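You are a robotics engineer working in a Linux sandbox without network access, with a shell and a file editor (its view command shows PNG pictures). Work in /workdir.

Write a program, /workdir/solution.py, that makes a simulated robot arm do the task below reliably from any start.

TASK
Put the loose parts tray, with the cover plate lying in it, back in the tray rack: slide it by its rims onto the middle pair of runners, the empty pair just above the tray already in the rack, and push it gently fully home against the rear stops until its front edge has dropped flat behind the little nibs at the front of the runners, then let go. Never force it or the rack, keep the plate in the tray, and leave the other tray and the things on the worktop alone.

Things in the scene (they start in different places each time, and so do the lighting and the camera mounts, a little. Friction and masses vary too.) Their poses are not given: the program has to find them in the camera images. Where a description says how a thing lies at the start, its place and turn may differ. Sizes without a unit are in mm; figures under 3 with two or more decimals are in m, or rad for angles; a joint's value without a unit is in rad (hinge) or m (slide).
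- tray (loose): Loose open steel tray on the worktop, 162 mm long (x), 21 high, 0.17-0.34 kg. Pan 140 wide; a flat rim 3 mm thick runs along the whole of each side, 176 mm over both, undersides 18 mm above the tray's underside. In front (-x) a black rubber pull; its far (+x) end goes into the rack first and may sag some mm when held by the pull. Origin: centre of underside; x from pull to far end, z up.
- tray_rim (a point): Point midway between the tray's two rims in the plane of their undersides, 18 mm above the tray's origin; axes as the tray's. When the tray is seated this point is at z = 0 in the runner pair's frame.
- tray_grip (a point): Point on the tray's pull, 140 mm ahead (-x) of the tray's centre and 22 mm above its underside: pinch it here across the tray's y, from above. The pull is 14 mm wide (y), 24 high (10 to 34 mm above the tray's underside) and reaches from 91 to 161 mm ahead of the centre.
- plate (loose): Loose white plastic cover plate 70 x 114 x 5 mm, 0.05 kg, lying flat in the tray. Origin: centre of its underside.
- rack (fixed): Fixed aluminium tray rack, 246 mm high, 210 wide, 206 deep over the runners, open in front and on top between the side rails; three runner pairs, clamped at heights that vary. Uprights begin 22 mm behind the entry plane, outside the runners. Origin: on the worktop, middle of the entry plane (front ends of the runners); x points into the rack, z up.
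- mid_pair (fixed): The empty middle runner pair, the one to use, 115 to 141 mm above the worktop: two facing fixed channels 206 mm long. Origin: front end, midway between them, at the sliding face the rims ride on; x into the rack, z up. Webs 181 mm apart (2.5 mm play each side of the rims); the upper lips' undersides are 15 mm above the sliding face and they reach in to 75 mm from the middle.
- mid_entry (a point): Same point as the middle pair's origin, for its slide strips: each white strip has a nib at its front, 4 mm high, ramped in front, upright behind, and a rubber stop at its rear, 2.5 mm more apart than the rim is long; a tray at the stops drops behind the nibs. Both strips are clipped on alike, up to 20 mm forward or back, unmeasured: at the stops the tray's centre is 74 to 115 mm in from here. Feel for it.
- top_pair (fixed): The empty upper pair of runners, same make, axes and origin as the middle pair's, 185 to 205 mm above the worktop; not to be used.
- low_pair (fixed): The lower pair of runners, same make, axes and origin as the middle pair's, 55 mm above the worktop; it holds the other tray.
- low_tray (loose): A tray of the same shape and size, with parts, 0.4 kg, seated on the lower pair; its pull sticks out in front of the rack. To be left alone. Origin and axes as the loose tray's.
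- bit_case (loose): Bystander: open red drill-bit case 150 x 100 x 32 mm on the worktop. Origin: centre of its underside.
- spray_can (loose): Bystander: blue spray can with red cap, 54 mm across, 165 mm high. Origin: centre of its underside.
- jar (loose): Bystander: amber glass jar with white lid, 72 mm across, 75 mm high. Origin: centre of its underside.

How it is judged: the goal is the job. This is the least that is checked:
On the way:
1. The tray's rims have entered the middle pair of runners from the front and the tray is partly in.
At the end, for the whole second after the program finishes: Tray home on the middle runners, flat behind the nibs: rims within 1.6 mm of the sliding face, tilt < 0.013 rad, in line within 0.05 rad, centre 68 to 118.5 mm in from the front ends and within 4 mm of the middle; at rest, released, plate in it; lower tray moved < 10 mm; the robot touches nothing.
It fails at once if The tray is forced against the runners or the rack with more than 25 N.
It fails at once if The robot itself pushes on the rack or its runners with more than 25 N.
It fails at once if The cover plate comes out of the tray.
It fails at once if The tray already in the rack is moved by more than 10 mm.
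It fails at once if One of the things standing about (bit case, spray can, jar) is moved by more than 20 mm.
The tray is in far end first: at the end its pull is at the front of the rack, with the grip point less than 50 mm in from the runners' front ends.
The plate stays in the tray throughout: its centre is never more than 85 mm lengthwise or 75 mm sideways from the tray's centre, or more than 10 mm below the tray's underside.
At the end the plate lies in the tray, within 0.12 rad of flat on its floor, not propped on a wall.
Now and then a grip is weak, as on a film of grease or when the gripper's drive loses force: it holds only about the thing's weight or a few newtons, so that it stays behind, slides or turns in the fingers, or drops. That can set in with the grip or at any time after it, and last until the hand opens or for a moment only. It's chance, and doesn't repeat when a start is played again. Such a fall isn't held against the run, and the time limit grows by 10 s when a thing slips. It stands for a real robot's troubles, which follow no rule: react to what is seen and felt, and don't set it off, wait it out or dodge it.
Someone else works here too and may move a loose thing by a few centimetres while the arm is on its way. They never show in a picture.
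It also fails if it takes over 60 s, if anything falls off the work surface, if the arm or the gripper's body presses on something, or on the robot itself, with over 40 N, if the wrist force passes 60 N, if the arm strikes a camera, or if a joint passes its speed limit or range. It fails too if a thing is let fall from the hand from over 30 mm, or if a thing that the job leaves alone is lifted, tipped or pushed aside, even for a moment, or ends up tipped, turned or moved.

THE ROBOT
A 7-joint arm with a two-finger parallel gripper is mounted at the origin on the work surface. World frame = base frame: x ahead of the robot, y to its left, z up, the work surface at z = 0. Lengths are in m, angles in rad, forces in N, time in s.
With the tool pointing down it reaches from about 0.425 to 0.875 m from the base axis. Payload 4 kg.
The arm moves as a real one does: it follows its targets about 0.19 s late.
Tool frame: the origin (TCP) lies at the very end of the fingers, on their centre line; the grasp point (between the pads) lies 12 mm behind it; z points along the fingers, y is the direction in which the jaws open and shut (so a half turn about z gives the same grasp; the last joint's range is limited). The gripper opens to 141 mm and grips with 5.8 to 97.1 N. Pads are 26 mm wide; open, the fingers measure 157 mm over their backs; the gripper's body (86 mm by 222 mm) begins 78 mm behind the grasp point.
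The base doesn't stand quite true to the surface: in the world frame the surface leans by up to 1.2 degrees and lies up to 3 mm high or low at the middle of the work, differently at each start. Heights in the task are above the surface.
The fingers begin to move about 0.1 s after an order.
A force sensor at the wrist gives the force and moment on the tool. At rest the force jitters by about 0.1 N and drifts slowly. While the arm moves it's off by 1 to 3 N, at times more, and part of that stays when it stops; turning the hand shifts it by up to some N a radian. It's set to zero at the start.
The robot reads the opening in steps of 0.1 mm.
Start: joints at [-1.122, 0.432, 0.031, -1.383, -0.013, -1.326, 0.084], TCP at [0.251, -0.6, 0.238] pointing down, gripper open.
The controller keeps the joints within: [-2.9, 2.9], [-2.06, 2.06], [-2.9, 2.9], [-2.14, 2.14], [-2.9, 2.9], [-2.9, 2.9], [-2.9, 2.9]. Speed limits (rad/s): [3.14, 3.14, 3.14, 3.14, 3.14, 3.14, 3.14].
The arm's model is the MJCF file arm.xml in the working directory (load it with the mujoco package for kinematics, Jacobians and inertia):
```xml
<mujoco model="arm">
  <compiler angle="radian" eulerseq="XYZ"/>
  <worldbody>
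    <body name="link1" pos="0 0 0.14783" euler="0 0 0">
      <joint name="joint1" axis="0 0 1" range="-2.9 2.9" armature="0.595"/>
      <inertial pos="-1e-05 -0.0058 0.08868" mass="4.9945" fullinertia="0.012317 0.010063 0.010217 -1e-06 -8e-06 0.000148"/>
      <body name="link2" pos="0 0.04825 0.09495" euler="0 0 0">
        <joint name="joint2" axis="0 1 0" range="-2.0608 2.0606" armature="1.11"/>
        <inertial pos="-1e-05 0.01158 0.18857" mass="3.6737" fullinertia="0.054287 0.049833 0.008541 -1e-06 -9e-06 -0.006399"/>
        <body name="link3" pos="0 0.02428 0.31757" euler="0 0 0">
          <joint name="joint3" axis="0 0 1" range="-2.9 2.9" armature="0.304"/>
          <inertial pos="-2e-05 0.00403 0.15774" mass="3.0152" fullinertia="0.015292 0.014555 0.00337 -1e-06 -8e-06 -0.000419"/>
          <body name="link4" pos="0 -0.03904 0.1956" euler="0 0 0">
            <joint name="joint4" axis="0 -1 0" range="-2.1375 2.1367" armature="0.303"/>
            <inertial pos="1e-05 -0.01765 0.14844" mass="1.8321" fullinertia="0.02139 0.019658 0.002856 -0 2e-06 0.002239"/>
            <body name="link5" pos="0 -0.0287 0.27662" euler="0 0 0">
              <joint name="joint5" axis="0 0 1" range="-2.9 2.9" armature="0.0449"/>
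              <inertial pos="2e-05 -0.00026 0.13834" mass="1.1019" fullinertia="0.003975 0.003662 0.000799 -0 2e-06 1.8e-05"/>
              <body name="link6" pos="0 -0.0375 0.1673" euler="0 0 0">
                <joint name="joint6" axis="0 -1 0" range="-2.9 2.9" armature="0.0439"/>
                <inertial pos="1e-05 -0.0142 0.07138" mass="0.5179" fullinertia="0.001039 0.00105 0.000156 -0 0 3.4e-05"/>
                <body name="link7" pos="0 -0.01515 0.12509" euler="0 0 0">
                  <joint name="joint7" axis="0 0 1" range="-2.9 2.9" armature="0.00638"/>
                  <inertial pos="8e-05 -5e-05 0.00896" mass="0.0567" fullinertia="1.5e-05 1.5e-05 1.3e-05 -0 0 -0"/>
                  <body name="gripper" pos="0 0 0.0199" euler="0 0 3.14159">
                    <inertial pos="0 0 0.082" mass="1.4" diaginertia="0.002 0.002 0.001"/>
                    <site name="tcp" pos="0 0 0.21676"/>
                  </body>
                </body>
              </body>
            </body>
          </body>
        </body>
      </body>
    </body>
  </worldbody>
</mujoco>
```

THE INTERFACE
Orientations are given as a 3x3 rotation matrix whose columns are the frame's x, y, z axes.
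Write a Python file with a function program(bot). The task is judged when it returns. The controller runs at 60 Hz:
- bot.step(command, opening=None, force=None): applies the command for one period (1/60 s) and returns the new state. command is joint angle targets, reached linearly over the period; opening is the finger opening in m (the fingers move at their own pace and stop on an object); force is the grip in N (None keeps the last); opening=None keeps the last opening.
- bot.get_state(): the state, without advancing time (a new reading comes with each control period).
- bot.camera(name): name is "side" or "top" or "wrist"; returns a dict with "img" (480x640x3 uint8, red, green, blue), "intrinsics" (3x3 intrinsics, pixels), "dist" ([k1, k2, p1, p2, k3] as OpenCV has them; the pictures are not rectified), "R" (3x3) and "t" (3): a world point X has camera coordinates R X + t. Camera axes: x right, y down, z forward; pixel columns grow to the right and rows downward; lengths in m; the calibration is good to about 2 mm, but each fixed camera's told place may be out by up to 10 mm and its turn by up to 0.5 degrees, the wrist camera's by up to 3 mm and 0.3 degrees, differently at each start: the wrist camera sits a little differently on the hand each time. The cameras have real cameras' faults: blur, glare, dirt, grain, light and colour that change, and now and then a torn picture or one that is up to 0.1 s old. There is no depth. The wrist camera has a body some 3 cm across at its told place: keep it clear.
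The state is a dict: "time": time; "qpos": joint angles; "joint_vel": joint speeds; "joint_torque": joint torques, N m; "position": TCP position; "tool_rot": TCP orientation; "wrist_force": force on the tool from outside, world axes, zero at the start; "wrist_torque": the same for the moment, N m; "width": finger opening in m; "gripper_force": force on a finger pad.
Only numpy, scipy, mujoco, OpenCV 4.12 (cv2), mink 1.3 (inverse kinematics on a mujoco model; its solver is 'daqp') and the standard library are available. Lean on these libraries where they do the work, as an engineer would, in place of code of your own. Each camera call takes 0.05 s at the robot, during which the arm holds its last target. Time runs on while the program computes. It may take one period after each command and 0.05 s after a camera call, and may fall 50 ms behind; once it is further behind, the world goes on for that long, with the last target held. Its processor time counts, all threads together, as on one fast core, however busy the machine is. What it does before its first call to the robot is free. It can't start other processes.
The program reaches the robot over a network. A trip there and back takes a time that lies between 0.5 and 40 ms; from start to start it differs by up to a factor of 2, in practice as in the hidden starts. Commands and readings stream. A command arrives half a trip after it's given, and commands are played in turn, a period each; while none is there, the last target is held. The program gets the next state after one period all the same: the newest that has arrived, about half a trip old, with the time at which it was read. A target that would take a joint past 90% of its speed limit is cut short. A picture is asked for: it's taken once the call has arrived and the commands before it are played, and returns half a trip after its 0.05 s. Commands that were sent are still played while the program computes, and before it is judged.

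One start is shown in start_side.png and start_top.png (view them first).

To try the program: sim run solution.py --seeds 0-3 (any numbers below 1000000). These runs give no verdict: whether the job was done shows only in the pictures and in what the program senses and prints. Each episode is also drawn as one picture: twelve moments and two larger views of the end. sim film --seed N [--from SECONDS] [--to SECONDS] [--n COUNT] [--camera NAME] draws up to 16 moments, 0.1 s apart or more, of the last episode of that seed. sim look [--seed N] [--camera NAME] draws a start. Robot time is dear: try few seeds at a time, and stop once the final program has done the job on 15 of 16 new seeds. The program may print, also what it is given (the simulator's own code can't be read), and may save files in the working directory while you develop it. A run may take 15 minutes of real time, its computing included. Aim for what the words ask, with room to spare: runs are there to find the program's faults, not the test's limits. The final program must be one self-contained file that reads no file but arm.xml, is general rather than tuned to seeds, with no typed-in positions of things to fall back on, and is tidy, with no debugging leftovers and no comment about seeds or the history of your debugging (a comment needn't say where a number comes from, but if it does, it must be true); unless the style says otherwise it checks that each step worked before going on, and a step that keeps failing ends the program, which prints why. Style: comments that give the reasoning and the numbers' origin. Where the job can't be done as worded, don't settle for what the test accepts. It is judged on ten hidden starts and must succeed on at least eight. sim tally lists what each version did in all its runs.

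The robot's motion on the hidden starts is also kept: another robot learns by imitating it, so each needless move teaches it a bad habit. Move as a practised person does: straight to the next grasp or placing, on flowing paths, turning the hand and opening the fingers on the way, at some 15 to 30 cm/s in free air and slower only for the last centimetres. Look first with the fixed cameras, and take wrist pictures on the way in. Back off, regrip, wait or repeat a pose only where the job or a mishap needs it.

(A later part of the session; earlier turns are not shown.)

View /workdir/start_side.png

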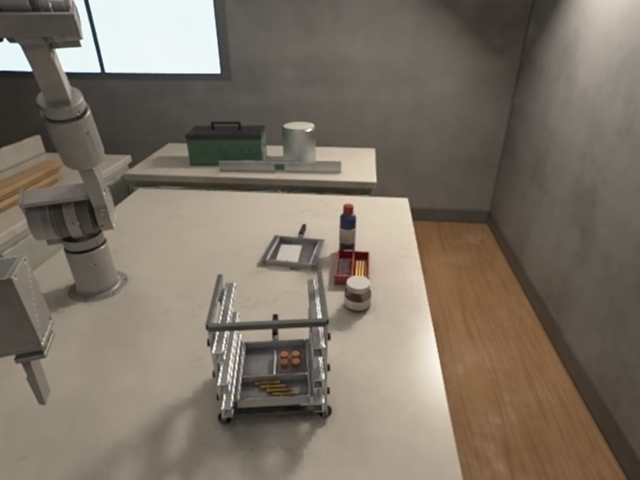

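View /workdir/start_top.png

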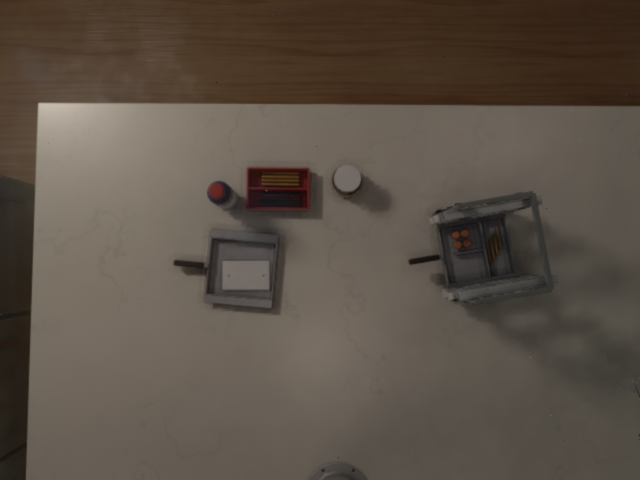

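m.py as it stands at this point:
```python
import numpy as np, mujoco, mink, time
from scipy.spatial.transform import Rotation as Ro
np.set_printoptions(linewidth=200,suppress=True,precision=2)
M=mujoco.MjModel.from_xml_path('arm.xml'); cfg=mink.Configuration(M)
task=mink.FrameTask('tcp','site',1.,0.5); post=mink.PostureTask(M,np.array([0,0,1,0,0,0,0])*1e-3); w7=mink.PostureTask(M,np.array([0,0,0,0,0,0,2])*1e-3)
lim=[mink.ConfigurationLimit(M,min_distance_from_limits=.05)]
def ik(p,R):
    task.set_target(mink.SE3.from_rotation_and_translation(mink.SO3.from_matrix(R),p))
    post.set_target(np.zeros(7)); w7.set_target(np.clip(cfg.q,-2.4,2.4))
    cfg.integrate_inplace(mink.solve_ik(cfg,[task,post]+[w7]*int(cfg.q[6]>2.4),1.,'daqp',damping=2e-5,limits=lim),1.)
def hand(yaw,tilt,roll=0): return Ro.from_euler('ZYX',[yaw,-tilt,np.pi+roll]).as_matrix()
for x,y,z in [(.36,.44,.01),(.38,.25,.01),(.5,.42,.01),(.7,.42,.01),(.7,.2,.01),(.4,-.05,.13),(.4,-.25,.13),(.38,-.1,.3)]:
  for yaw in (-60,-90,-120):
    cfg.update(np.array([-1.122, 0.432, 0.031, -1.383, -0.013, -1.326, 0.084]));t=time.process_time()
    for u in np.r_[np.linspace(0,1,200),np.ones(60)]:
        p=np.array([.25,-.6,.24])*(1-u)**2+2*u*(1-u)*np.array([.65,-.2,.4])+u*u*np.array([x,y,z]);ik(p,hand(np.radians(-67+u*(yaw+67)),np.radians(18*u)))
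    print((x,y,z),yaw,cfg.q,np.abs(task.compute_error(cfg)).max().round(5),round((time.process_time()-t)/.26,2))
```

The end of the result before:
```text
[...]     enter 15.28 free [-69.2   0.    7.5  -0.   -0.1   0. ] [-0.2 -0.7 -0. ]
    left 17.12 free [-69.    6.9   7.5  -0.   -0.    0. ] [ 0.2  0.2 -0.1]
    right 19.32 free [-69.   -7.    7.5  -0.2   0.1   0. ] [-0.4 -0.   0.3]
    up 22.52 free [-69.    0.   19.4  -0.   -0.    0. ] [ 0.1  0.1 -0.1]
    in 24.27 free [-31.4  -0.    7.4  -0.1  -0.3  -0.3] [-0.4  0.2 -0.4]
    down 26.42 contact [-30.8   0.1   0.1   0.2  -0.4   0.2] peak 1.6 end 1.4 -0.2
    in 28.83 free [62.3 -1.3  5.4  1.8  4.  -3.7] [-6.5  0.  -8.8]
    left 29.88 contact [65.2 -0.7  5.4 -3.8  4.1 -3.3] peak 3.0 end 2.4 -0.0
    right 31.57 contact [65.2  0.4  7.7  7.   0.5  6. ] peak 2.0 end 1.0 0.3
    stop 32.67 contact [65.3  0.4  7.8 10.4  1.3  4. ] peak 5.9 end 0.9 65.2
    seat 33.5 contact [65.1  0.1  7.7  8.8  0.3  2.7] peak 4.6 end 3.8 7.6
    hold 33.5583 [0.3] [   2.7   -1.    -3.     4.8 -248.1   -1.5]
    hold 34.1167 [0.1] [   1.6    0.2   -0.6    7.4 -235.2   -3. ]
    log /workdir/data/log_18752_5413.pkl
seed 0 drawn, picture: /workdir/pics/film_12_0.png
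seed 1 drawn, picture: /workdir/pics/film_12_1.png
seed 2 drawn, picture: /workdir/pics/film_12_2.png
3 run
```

```bash
cd /workdir; cat > m.py <<'E'
import pickle,cv2,numpy as np,sys,glob
rows=[]
for f in sorted(glob.glob('data/log_187*')):
    st,sh,_=pickle.load(open(f,'rb'))
    ims=[c['img'][:320,100:600,::-1] for n,c,*_ in sh[3:] if n=='wrist']
    rows+= [np.hstack(ims[:4]),np.hstack(ims[4:8])]
cv2.imwrite('pics/z.png',np.vstack(rows))
E
python m.py
```

View /workdir/pics/z.png

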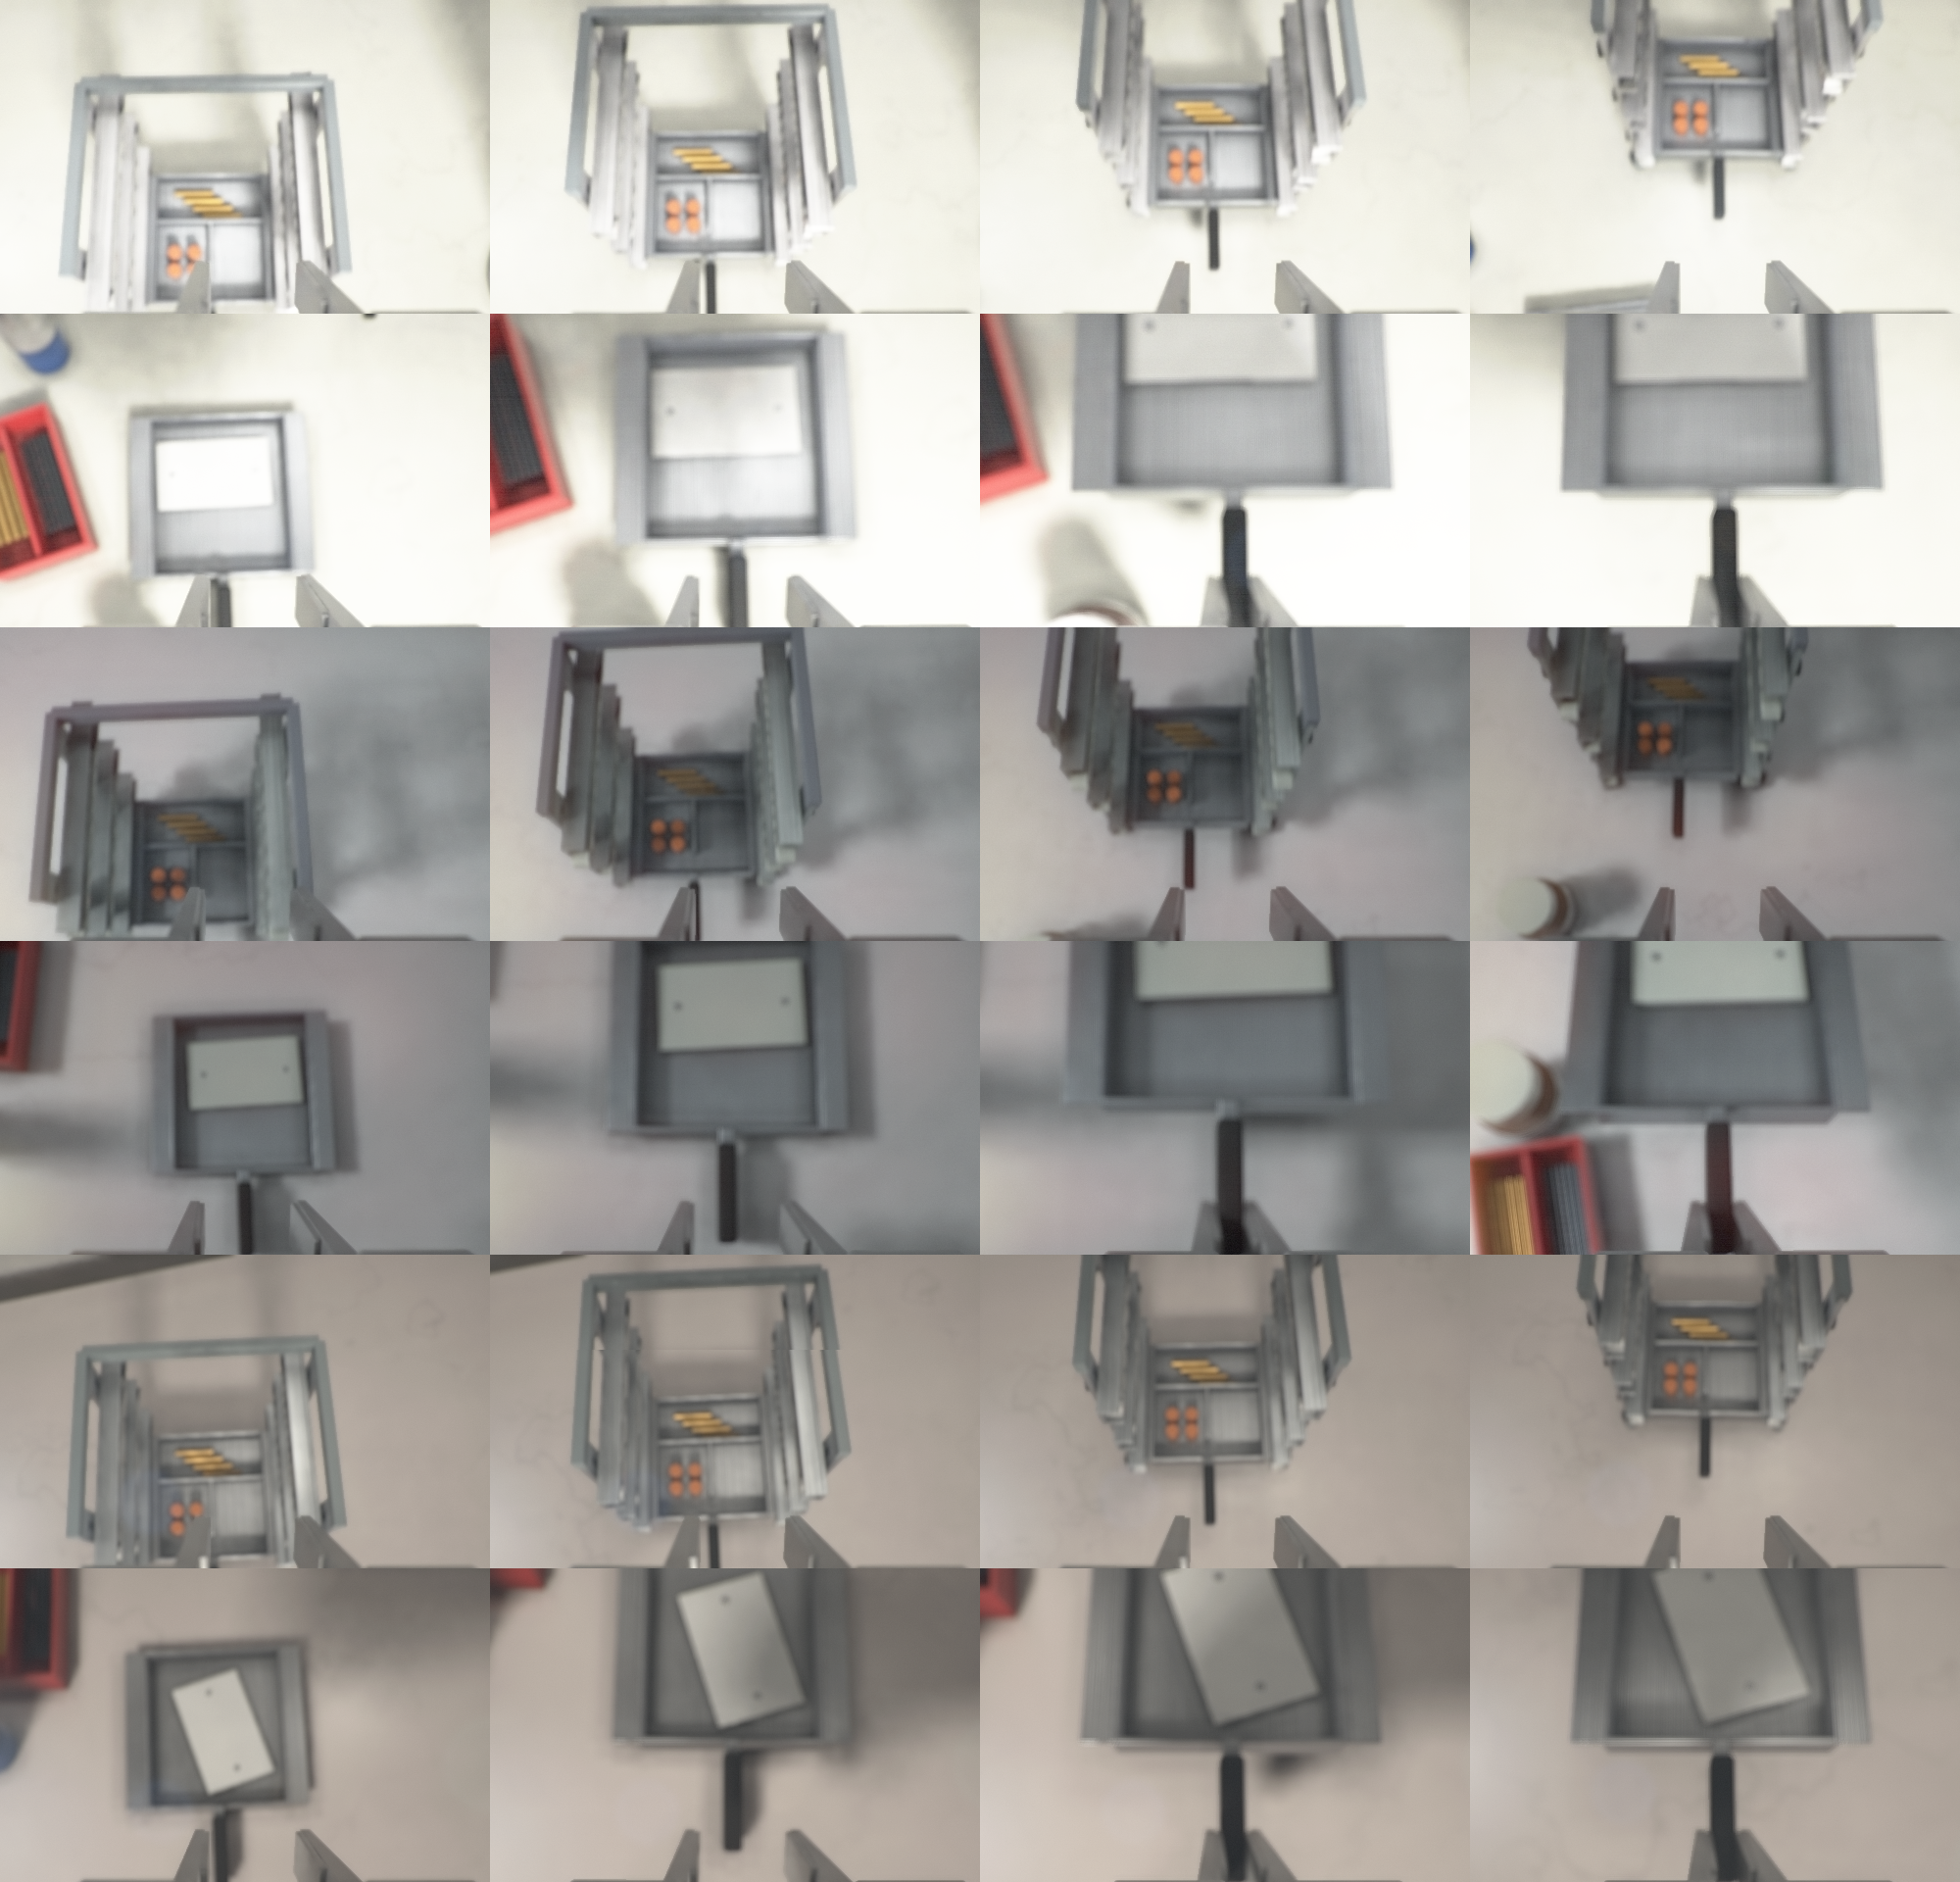

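```bash
cd /workdir; cat > rp.py <<'E'
import pickle,glob,sys,cv2,numpy as np
exec(open('p1.py').read()+open('p2.py').read()+open('p3.py').read())
np.set_printoptions(linewidth=200,suppress=True,precision=1)
def load(f):
    st,sh,no=pickle.load(open(f,'rb'));V=[]
    mount=None
    for n,c,a,b,k in sh:
        T=np.eye(4);T[:3,:3],T[:3,3]=b['tool_rot'],b['position'];v=View(n,c,T@inv(TCP_IN_HAND),b['width']);v.a,v.b,v.k=a,b,k
        if n=='wrist':
            if mount is None: mount=v.told@v.hand
            v.hand0=v.hand;v.hand=inv(v.told)@mount
        finish(v.prepare());V.append(v)
    return st,V
def overlay(v,m,T,shape,box=(100,600,0,320),z=2,reach=2.5):
    x0,x1,y0,y1=box;im=v.img[y0:y1,x0:x1,::-1].astype(np.float32);im=np.clip((im-np.percentile(im,.5))/(np.percentile(im,99.5)-np.percentile(im,.5))*255,0,255).astype(np.uint8)
    im=cv2.resize(im,None,fx=z,fy=z,interpolation=cv2.INTER_CUBIC)
    X,u,n=v.edges(m,T,shape,v.unhidden(m,T,shape));k=lookup(v.free,u[None])[0]>.99;u,n=u[k],n[k];r,w=edge_offsets(v,u,n,reach)
    for a,ww in zip(u,w): cv2.circle(im,tuple(np.round(((a-[x0,y0]+.5)*z-.5)*16).astype(int)),14,(0,int(255*min(1,2*ww)),int(255*min(1,2-2*ww))),-1,cv2.LINE_AA,4)
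    return im
def grid(ims,c):
    ims=ims+[ims[0]*0]*(-len(ims)%c);cv2.imwrite('pics/z.png',np.vstack([np.hstack(ims[i:i+c]) for i in range(0,len(ims),c)]))
E
cat > m.py <<'E'
from rp import *
ims=[]
for f,c,shape in zip(sorted(glob.glob('data/log_187*')),[[452,-67,2.3,-1787,1.4,7],[569.7,-168.6,3.7,-1546.5,3.4,-13],[429,-238.6,3.2,-1757,16,19]],[[137.8,199.1,96,0],[135.7,202,94,0],[119.4,196,95,0]]):
    st,V=load(f);shape=np.array(shape)*MM
    for v in V[3:9]: print(round(v.b['time']-v.a['time'],3),(v.hand-v.hand0)[:3,3]*1e3,(v.b['position']-v.a['position'])*1e3)
    for v in V[4:7:2]:
        T,s,fo=finish(fit([v],RACK,pose(*np.array(c)*MM),shape,[.01,.01,.01,.02,.02,.02],(5,4,3,3,3,2,2,2)));ims.append(overlay(v,RACK,T,s,(150,500,0,310)));print(coords(T)*1e3,s*1e3)
    v=V[10];T,s,fo=finish(fit([v],TRAY,v.hand@inv(grip_pose()),TRAY.shape,[.005, .003, .003, .002, .03, .005], (10, 7, 5, 3, 2.5, 2)));ims.append(overlay(v,TRAY,T,s,(180,530,0,310)));print(coords(grip_pose()@inv(v.hand)@T)*1e3)
grid(ims,3)
E
python m.py
```

View /workdir/pics/z.png

```text
0.067 [ -6.6 -14.7   3.5] [ 7.5 16.9 -3.9]
0.058 [ -5.3 -10.2   2.7] [ 6.  11.8 -3.1]
0.067 [ -6.9 -12.3   3.4] [ 7.8 14.1 -3.9]
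0.058 [-6.6 -9.4  2.6] [ 7.6 10.9 -3. ]
0.058 [-4.2 -4.3 10.7] [  4.9   5.2 -12.4]
0.067 [0.3 0.  8.4] [-0.4 -0.  -9.6]
[  452.7   -62.9     4.1 -1781.6     7.5    -0.6] [137.5 200.2  97.9  -0.8]
[  455.4   -63.1     7.7 -1781.6    11.1    13.6] [134.3 194.3  96.7   0.4]
[ -2.6  -0.2  -2.7   4.6 -13.1  -1.3]
0.058 [ -4.3 -16.    3.4] [ 4.4 15.9 -3.3]
0.05 [ -0.6 -10.8   3. ] [ 0.7 10.8 -3. ]
0.05 [  0.7 -10.5   2.5] [-0.6 10.6 -2.5]
0.058 [  2.9 -11.1   2.3] [-3.3 13.  -2.7]
0.05 [ 3.8 -4.5  9.3] [-3.7  4.6 -9.3]
0.058 [ 0.2 -0.1  7.8] [-0.2  0.1 -7.8]
[  568.8  -167.6     4.2 -1533.7     8.1   -16.9] [136.6 202.6  94.3   0.1]
[  570.7  -168.3     3.9 -1534.5     5.9   -16.2] [134.1 201.3  93.8  -0.7]
[-2.7  2.  -8.5 -2.2 75.3 -0.7]
0.058 [ -6.  -12.1   2.9] [ 7.  14.1 -3.3]
0.058 [ -3.6 -10.7   3.1] [ 4.2 12.4 -3.6]
0.067 [ -2.9 -12.5   2.7] [ 3.4 14.1 -3.1]
0.058 [-1.7 -9.6  1.8] [ 2.  11.1 -2.1]
0.058 [ 0.3 -8.7  8.9] [ -0.4  10.4 -10.3]
0.067 [ 0.3 -0.4  8.4] [-0.4  0.5 -9.7]
[  428.8  -240.1     5.4 -1751.6    15.6    21.8] [112.6 195.5  93.   -0. ]
[  429.7  -237.8     6.3 -1755.7    23.5    22.8] [121.7 195.6  93.1  -0.5]
[  0.6   0.2   0.3   3.3 -22.5  -0.5]
```

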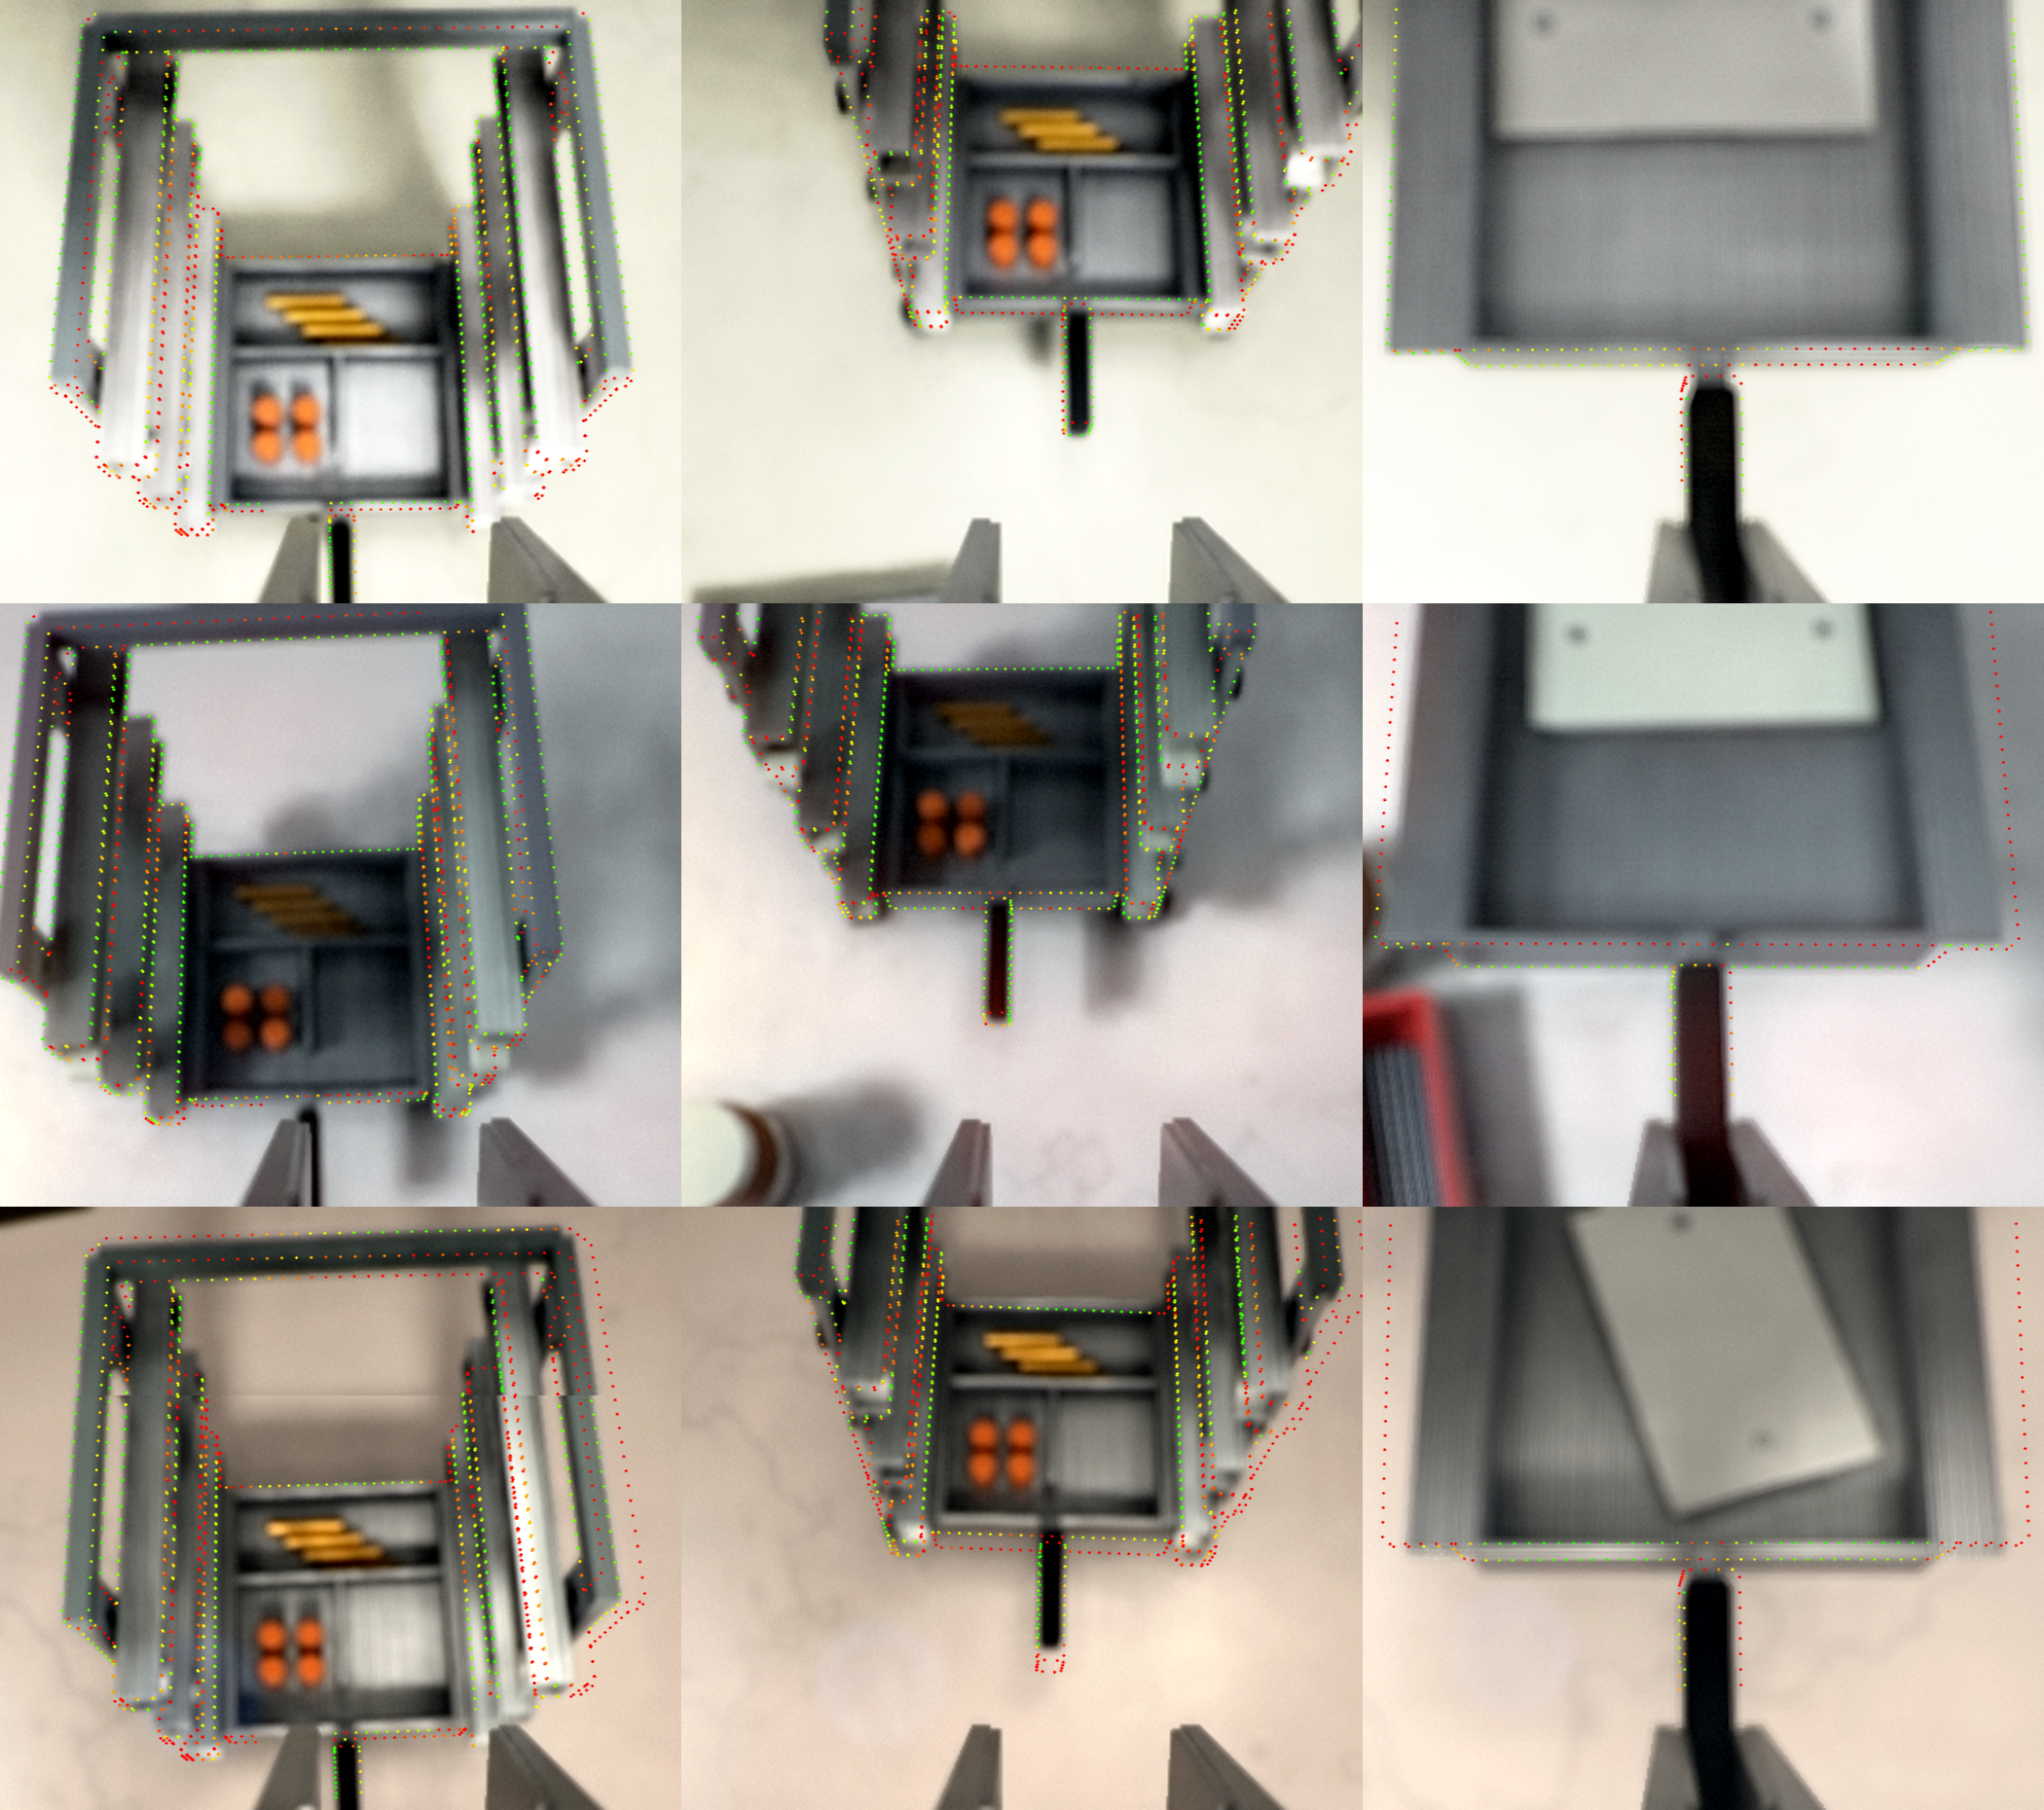

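```bash
cd /workdir; cat > m.py <<'E'
from rp import *
np.set_printoptions(precision=2)
for f in sorted(glob.glob('data/log_187*')):
    st,sh,_=pickle.load(open(f,'rb'));print(f)
    k=next(i for i,s in enumerate(st) if s[1]==0)
    for q,o,fo,s in st[k-6:k+190:5]:
        R=s['tool_rot'];yaw=np.arctan2(R[1,0],R[0,0]);Z=pose(yaw=yaw)[:3,:3].T
        print(round(s['time'],2),(s['position']*1e3).round(),Z@s['wrist_force'],Z@s['wrist_torque'],round(s['width']*1e3,1),round(s['gripper_force'],1))
E
python m.py
```

View /workdir/pics/film_12_2.png

```text
data/log_18736_5410.pkl
6.77 [646. 279.  21.] [ 0.88  1.4  -1.9 ] [0.03 0.45 0.02] 46.0 0.0
6.85 [646. 279.  19.] [ 0.54  1.9  -1.41] [0.04 0.45 0.01] 46.0 0.0
6.93 [646. 279.  18.] [ 0.34  1.56 -1.07] [0.05 0.45 0.01] 46.0 0.0
7.02 [646. 279.  18.] [ 0.48  1.35 -1.39] [0.04 0.45 0.01] 42.0 0.0
7.1 [646. 279.  18.] [ 0.22  1.38 -1.28] [0.04 0.45 0.01] 31.7 0.0
7.18 [646. 279.  18.] [ 0.29  1.16 -1.2 ] [0.04 0.45 0.02] 20.1 0.0
7.27 [645. 279.  18.] [ 0.08 -0.09  0.3 ] [-0.34  0.37 -0.1 ] 13.6 90.0
7.35 [645. 279.  18.] [0.09 2.06 0.03] [-0.17  0.39  0.03] 13.6 90.0
7.43 [645. 279.  18.] [ 0.35  2.   -0.11] [-0.16  0.38  0.05] 13.6 90.0
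7.52 [644. 278.  18.] [ 0.26  2.64 -3.56] [0.11 0.76 0.1 ] 13.6 90.0
7.6 [642. 277.  21.] [ 0.66  0.95 -6.42] [-0.03  1.04 -0.02] 13.6 90.0
7.68 [642. 277.  31.] [ 0.98  0.79 -5.08] [0.07 1.01 0.03] 13.6 90.0
7.77 [643. 277.  45.] [ 0.02  1.68 -4.8 ] [0.1  1.03 0.04] 13.6 90.0
7.85 [642. 277.  62.] [-0.01  2.66 -4.05] [0.12 1.02 0.06] 13.6 90.0
7.99 [637. 274.  90.] [ 0.86  1.09 -3.21] [0.08 0.97 0.03] 13.6 90.0
8.07 [632. 272. 101.] [-0.86  2.67 -3.47] [0.14 0.98 0.06] 13.6 90.0
8.16 [625. 268. 109.] [ 0.17  1.79 -4.47] [0.09 1.05 0.03] 13.6 90.0
8.24 [614. 263. 117.] [-0.14  2.37 -3.78] [0.11 1.01 0.04] 13.6 90.0
8.32 [601. 255. 125.] [ 1.54  2.64 -3.23] [0.11 1.   0.05] 13.6 90.0
8.41 [585. 247. 132.] [ 0.64  1.98 -3.46] [0.07 0.97 0.02] 13.6 90.0
8.49 [570. 238. 137.] [-0.07  1.57 -3.32] [0.04 0.99 0.02] 13.6 90.0
8.57 [554. 228. 141.] [ 0.77  1.81 -4.77] [ 0.01  0.97 -0.  ] 13.6 90.0
8.66 [539. 217. 143.] [ 2.05  1.67 -4.82] [-0.01  0.93 -0.01] 13.6 90.0
8.74 [527. 207. 145.] [ 0.71  1.88 -3.55] [-0.03  0.92 -0.02] 13.6 90.0
8.82 [518. 198. 145.] [ 0.71  1.22 -4.98] [-0.04  0.91 -0.02] 13.6 90.0
8.91 [512. 191. 145.] [ 1.85  1.53 -3.61] [-0.01  0.85 -0.01] 13.6 90.0
8.99 [508. 186. 144.] [ 1.32  1.56 -3.48] [ 0.01  0.92 -0.01] 13.6 90.0
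9.07 [506. 183. 143.] [ 1.21  1.75 -3.94] [0.03 0.92 0.  ] 13.6 90.0
9.16 [505. 182. 142.] [ 0.31  2.07 -4.05] [0.04 0.95 0.02] 13.6 90.0
9.24 [505. 181. 142.] [ 0.5   1.78 -4.03] [0.05 0.94 0.01] 13.6 90.0
9.32 [505. 180. 141.] [ 0.22  1.86 -3.94] [0.04 0.98 0.  ] 13.6 90.0
9.47 [505. 180. 141.] [ 0.52  2.04 -4.08] [0.04 0.97 0.02] 13.6 90.0
9.55 [505. 179. 142.] [-0.11  1.68 -4.63] [0.   1.05 0.  ] 13.6 90.0
9.63 [506. 177. 144.] [ 0.71  2.6  -4.12] [0.06 0.92 0.03] 13.6 90.0
9.72 [506. 176. 146.] [ 0.93  1.72 -4.13] [0.04 0.9  0.02] 13.6 90.0
9.8 [507. 175. 147.] [ 0.53  1.99 -4.03] [0.04 0.9  0.02] 13.6 90.0
9.88 [506. 175. 147.] [ 0.94  2.07 -4.13] [0.06 0.89 0.02] 13.6 90.0
9.97 [506. 176. 147.] [ 0.98  1.5  -4.35] [0.05 0.89 0.01] 13.6 90.0
10.05 [506. 177. 147.] [ 0.4   1.71 -4.28] [0.04 0.9  0.02] 13.6 90.0
10.13 [505. 178. 147.] [ 0.31  2.17 -4.28] [0.03 0.94 0.01] 13.6 90.0
data/log_18738_5412.pkl
6.94 [383. 280.  18.] [-1.06  0.28  0.44] [ 0.04  0.42 -0.01] 46.0 0.0
7.03 [383. 279.  16.] [-0.68 -0.1   0.59] [ 0.04  0.42 -0.  ] 46.0 0.0
7.11 [383. 279.  15.] [-1.    0.06  0.73] [ 0.04  0.41 -0.02] 46.0 0.0
7.19 [384. 279.  15.] [-0.79 -0.47  0.7 ] [ 0.05  0.42 -0.01] 41.1 0.0
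7.28 [384. 279.  15.] [-0.37 -0.09  0.48] [ 0.04  0.41 -0.02] 30.6 0.0
7.36 [384. 279.  15.] [-0.51 -0.4   0.94] [ 0.04  0.42 -0.02] 18.9 0.0
7.44 [383. 279.  14.] [-1.2  -0.93  2.6 ] [-0.3   0.35 -0.12] 13.6 90.0
7.53 [383. 279.  14.] [-1.17 -0.38  1.75] [-0.16  0.36 -0.08] 13.6 90.0
7.61 [383. 279.  14.] [-1.38  0.38  0.97] [0.01 0.44 0.02] 13.6 90.0
7.69 [382. 278.  16.] [-0.63 -0.43 -3.6 ] [ 0.02  1.12 -0.04] 13.6 90.0
7.78 [381. 277.  22.] [-0.16 -0.73 -2.54] [-0.05  0.93 -0.13] 13.6 90.0
7.86 [382. 277.  32.] [-0.96 -0.29 -3.17] [ 0.07  1.   -0.02] 13.6 90.0
7.94 [384. 277.  46.] [-0.73  0.34 -1.32] [ 0.04  0.98 -0.02] 13.6 90.0
8.03 [387. 275.  60.] [-2.5  -0.56 -1.68] [ 0.02  0.98 -0.03] 13.6 90.0
8.16 [395. 268.  81.] [-0.35  0.72 -1.64] [ 0.03  0.88 -0.02] 13.6 90.0
8.24 [400. 263.  91.] [-1.52 -0.91 -2.15] [ 0.01  0.94 -0.03] 13.6 90.0
8.32 [407. 258. 100.] [-2.45 -1.22 -2.07] [-0.03  1.04 -0.05] 13.6 90.0
8.41 [418. 248. 109.] [-1.04  0.31 -1.21] [ 0.03  0.96 -0.02] 13.6 90.0
8.49 [430. 237. 116.] [-1.19  0.23 -2.46] [ 0.03  0.93 -0.02] 13.6 90.0
8.57 [443. 225. 122.] [-1.02  0.16 -2.82] [ 0.03  0.96 -0.04] 13.6 90.0
8.66 [457. 213. 128.] [-1.16 -1.09 -1.89] [ 0.04  0.89 -0.03] 13.6 90.0
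8.74 [471. 200. 133.] [-0.12 -0.46 -0.41] [ 0.01  0.44 -0.03] 13.9 28.7
8.82 [484. 187. 136.] [ 2.32  0.78 -0.02] [0.13 0.02 0.  ] 13.6 90.0
8.91 [498. 173. 139.] [-0.35 -1.19 -3.18] [ 0.08  0.95 -0.02] 13.6 90.0
8.99 [511. 160. 141.] [-0.48 -0.5  -2.17] [ 0.05  0.92 -0.03] 13.6 90.0
9.07 [524. 145. 143.] [-0.3  -0.67 -2.16] [ 0.06  0.92 -0.02] 13.6 90.0
9.16 [537. 131. 144.] [-0.73 -0.12 -1.42] [ 0.09  0.9  -0.  ] 13.6 90.0
9.24 [547. 117. 145.] [-0.9   0.45 -1.5 ] [0.1  0.92 0.  ] 13.6 90.0
9.32 [555. 103. 145.] [-0.47 -0.35 -1.56] [0.1  0.9  0.01] 13.6 90.0
9.41 [560.  90. 145.] [ 1.66 -0.15 -1.78] [ 0.07  0.54 -0.01] 13.6 90.0
9.49 [562.  86. 143.] [-0.66 -0.61 -2.56] [ 0.04  0.93 -0.04] 13.6 90.0
9.57 [563.  84. 142.] [-0.57 -0.19 -1.46] [ 0.07  0.87 -0.02] 13.6 90.0
9.66 [564.  84. 142.] [-0.31 -0.76 -1.65] [ 0.05  0.92 -0.02] 13.6 90.0
9.74 [565.  84. 142.] [-0.58 -0.38 -1.23] [ 0.04  0.92 -0.02] 13.6 90.0
9.82 [565.  84. 142.] [-0.54 -0.72 -1.73] [ 0.04  0.92 -0.03] 13.6 90.0
9.96 [565.  85. 141.] [-0.24 -0.8  -2.02] [ 0.04  0.92 -0.03] 13.6 90.0
10.04 [565.  86. 142.] [-0.12 -0.21 -1.95] [ 0.04  0.96 -0.02] 13.6 90.0
10.12 [566.  86. 143.] [-1.25  0.09 -1.59] [ 0.1   1.07 -0.  ] 13.6 90.0
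10.21 [565.  85. 144.] [-0.26 -0.42 -1.39] [ 0.03  0.9  -0.03] 13.6 90.0
10.29 [565.  84. 145.] [-0.48 -0.04 -1.95] [ 0.02  0.97 -0.04] 13.6 90.0
data/log_18752_5413.pkl
6.91 [470. 360.  28.] [-0.2  -0.02  0.04] [ 0.    0.42 -0.  ] 46.0 0.0
6.99 [470. 360.  26.] [0.27 0.06 0.39] [0.   0.43 0.  ] 46.0 0.0
7.08 [470. 360.  25.] [0.07 0.39 0.07] [ 0.01  0.43 -0.01] 46.0 0.0
7.16 [470. 360.  24.] [-0.02 -0.11  0.27] [0.   0.43 0.01] 42.0 0.0
7.24 [470. 360.  24.] [ 0.14 -0.02  0.45] [0.   0.42 0.  ] 31.7 0.0
7.33 [470. 360.  24.] [-0.06 -0.02  0.39] [-0.    0.42 -0.01] 20.1 0.0
7.41 [470. 360.  24.] [-0.78  0.46  0.94] [-0.28  0.52 -0.15] 13.5 89.6
7.49 [470. 360.  24.] [-0.33 -0.34  1.82] [-0.33  0.41 -0.1 ] 13.5 89.6
7.58 [470. 360.  24.] [-0.41  0.33  0.46] [-0.22  0.54 -0.06] 13.5 89.6
7.66 [469. 359.  25.] [ 0.3   1.08 -3.73] [0.06 0.87 0.09] 13.5 89.4
7.74 [468. 357.  29.] [ 0.53 -0.24 -4.74] [-0.06  1.05 -0.01] 13.5 89.4
7.83 [468. 357.  40.] [ 1.57  0.44 -3.41] [-0.11  0.56 -0.03] 13.6 60.2
7.91 [469. 357.  53.] [-0.61 -0.5  -3.05] [0.03 1.1  0.02] 13.5 89.9
7.99 [470. 354.  67.] [-1.11  0.11 -2.47] [0.06 1.03 0.04] 13.5 89.9
8.13 [470. 344.  88.] [-0.69 -0.46 -2.55] [-0.08  1.11 -0.02] 13.5 89.9
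8.22 [472. 336.  98.] [ 0.06  0.66 -2.42] [0.12 1.   0.07] 13.5 89.9
8.3 [472. 326. 105.] [-2.11  0.68 -3.01] [0.1  1.2  0.09] 13.5 89.9
8.38 [472. 311. 112.] [-0.61  0.46 -2.64] [-0.01  1.09 -0.  ] 13.5 89.9
8.47 [473. 294. 117.] [ 0.93  1.07 -2.67] [0.02 1.05 0.02] 13.5 89.9
8.55 [473. 275. 121.] [-0.41  1.07 -3.29] [0.   1.04 0.01] 13.5 89.9
8.63 [474. 257. 125.] [ 0.51  0.8  -3.41] [0.01 1.04 0.02] 13.5 89.9
8.72 [473. 238. 127.] [ 0.11  0.82 -3.86] [0.   1.04 0.  ] 13.5 89.9
8.8 [474. 219. 129.] [ 0.26  0.3  -2.23] [-0.02  1.03  0.01] 13.5 89.9
8.88 [474. 201. 131.] [ 0.08 -0.33 -3.27] [-0.01  1.04  0.  ] 13.5 89.9
8.97 [475. 182. 132.] [ 0.18 -0.18 -3.4 ] [-0.01  1.05  0.  ] 13.5 89.9
9.05 [475. 163. 132.] [ 0.65  0.27 -2.52] [-0.01  1.03 -0.  ] 13.5 89.9
9.13 [475. 144. 133.] [ 0.88  0.16 -3.88] [ 0.    1.05 -0.  ] 13.5 89.9
9.22 [476. 126. 133.] [-0.09  0.9  -4.3 ] [-0.01  1.04  0.01] 13.5 89.9
9.3 [476. 107. 133.] [ 0.28  0.64 -3.09] [-0.    1.04  0.  ] 13.5 89.9
9.38 [476.  88. 133.] [ 0.38 -0.21 -2.57] [ 0.01  1.04 -0.  ] 13.5 89.9
9.47 [475.  70. 132.] [-0.01  0.75 -3.28] [0.   0.99 0.  ] 13.5 89.9
9.55 [475.  52. 131.] [ 0.13  0.81 -3.6 ] [-0.01  0.99 -0.  ] 13.5 89.9
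9.63 [474.  36. 131.] [ 1.27  0.54 -3.5 ] [-0.    1.    0.01] 13.5 89.9
9.72 [474.  21. 130.] [ 2.93  2.09 -2.67] [ 0.07  0.77 -0.03] 13.5 89.9
9.8 [473.  13. 129.] [ 1.28  0.32 -3.23] [ 0.01  0.94 -0.01] 13.5 89.9
9.88 [473.  10. 128.] [ 0.6   0.24 -3.56] [0.01 0.96 0.  ] 13.5 89.9
9.97 [473.   8. 128.] [ 0.71  0.03 -2.96] [0.   1.   0.01] 13.5 89.9
10.05 [473.   8. 128.] [ 0.42  0.23 -2.76] [0.   1.03 0.  ] 13.5 89.9
10.13 [473.   9. 128.] [ 0.59  0.3  -3.14] [-0.01  1.02  0.01] 13.5 89.9
10.28 [473.  11. 128.] [ 0.35  0.24 -3.04] [0.01 1.02 0.  ] 13.5 89.9
```

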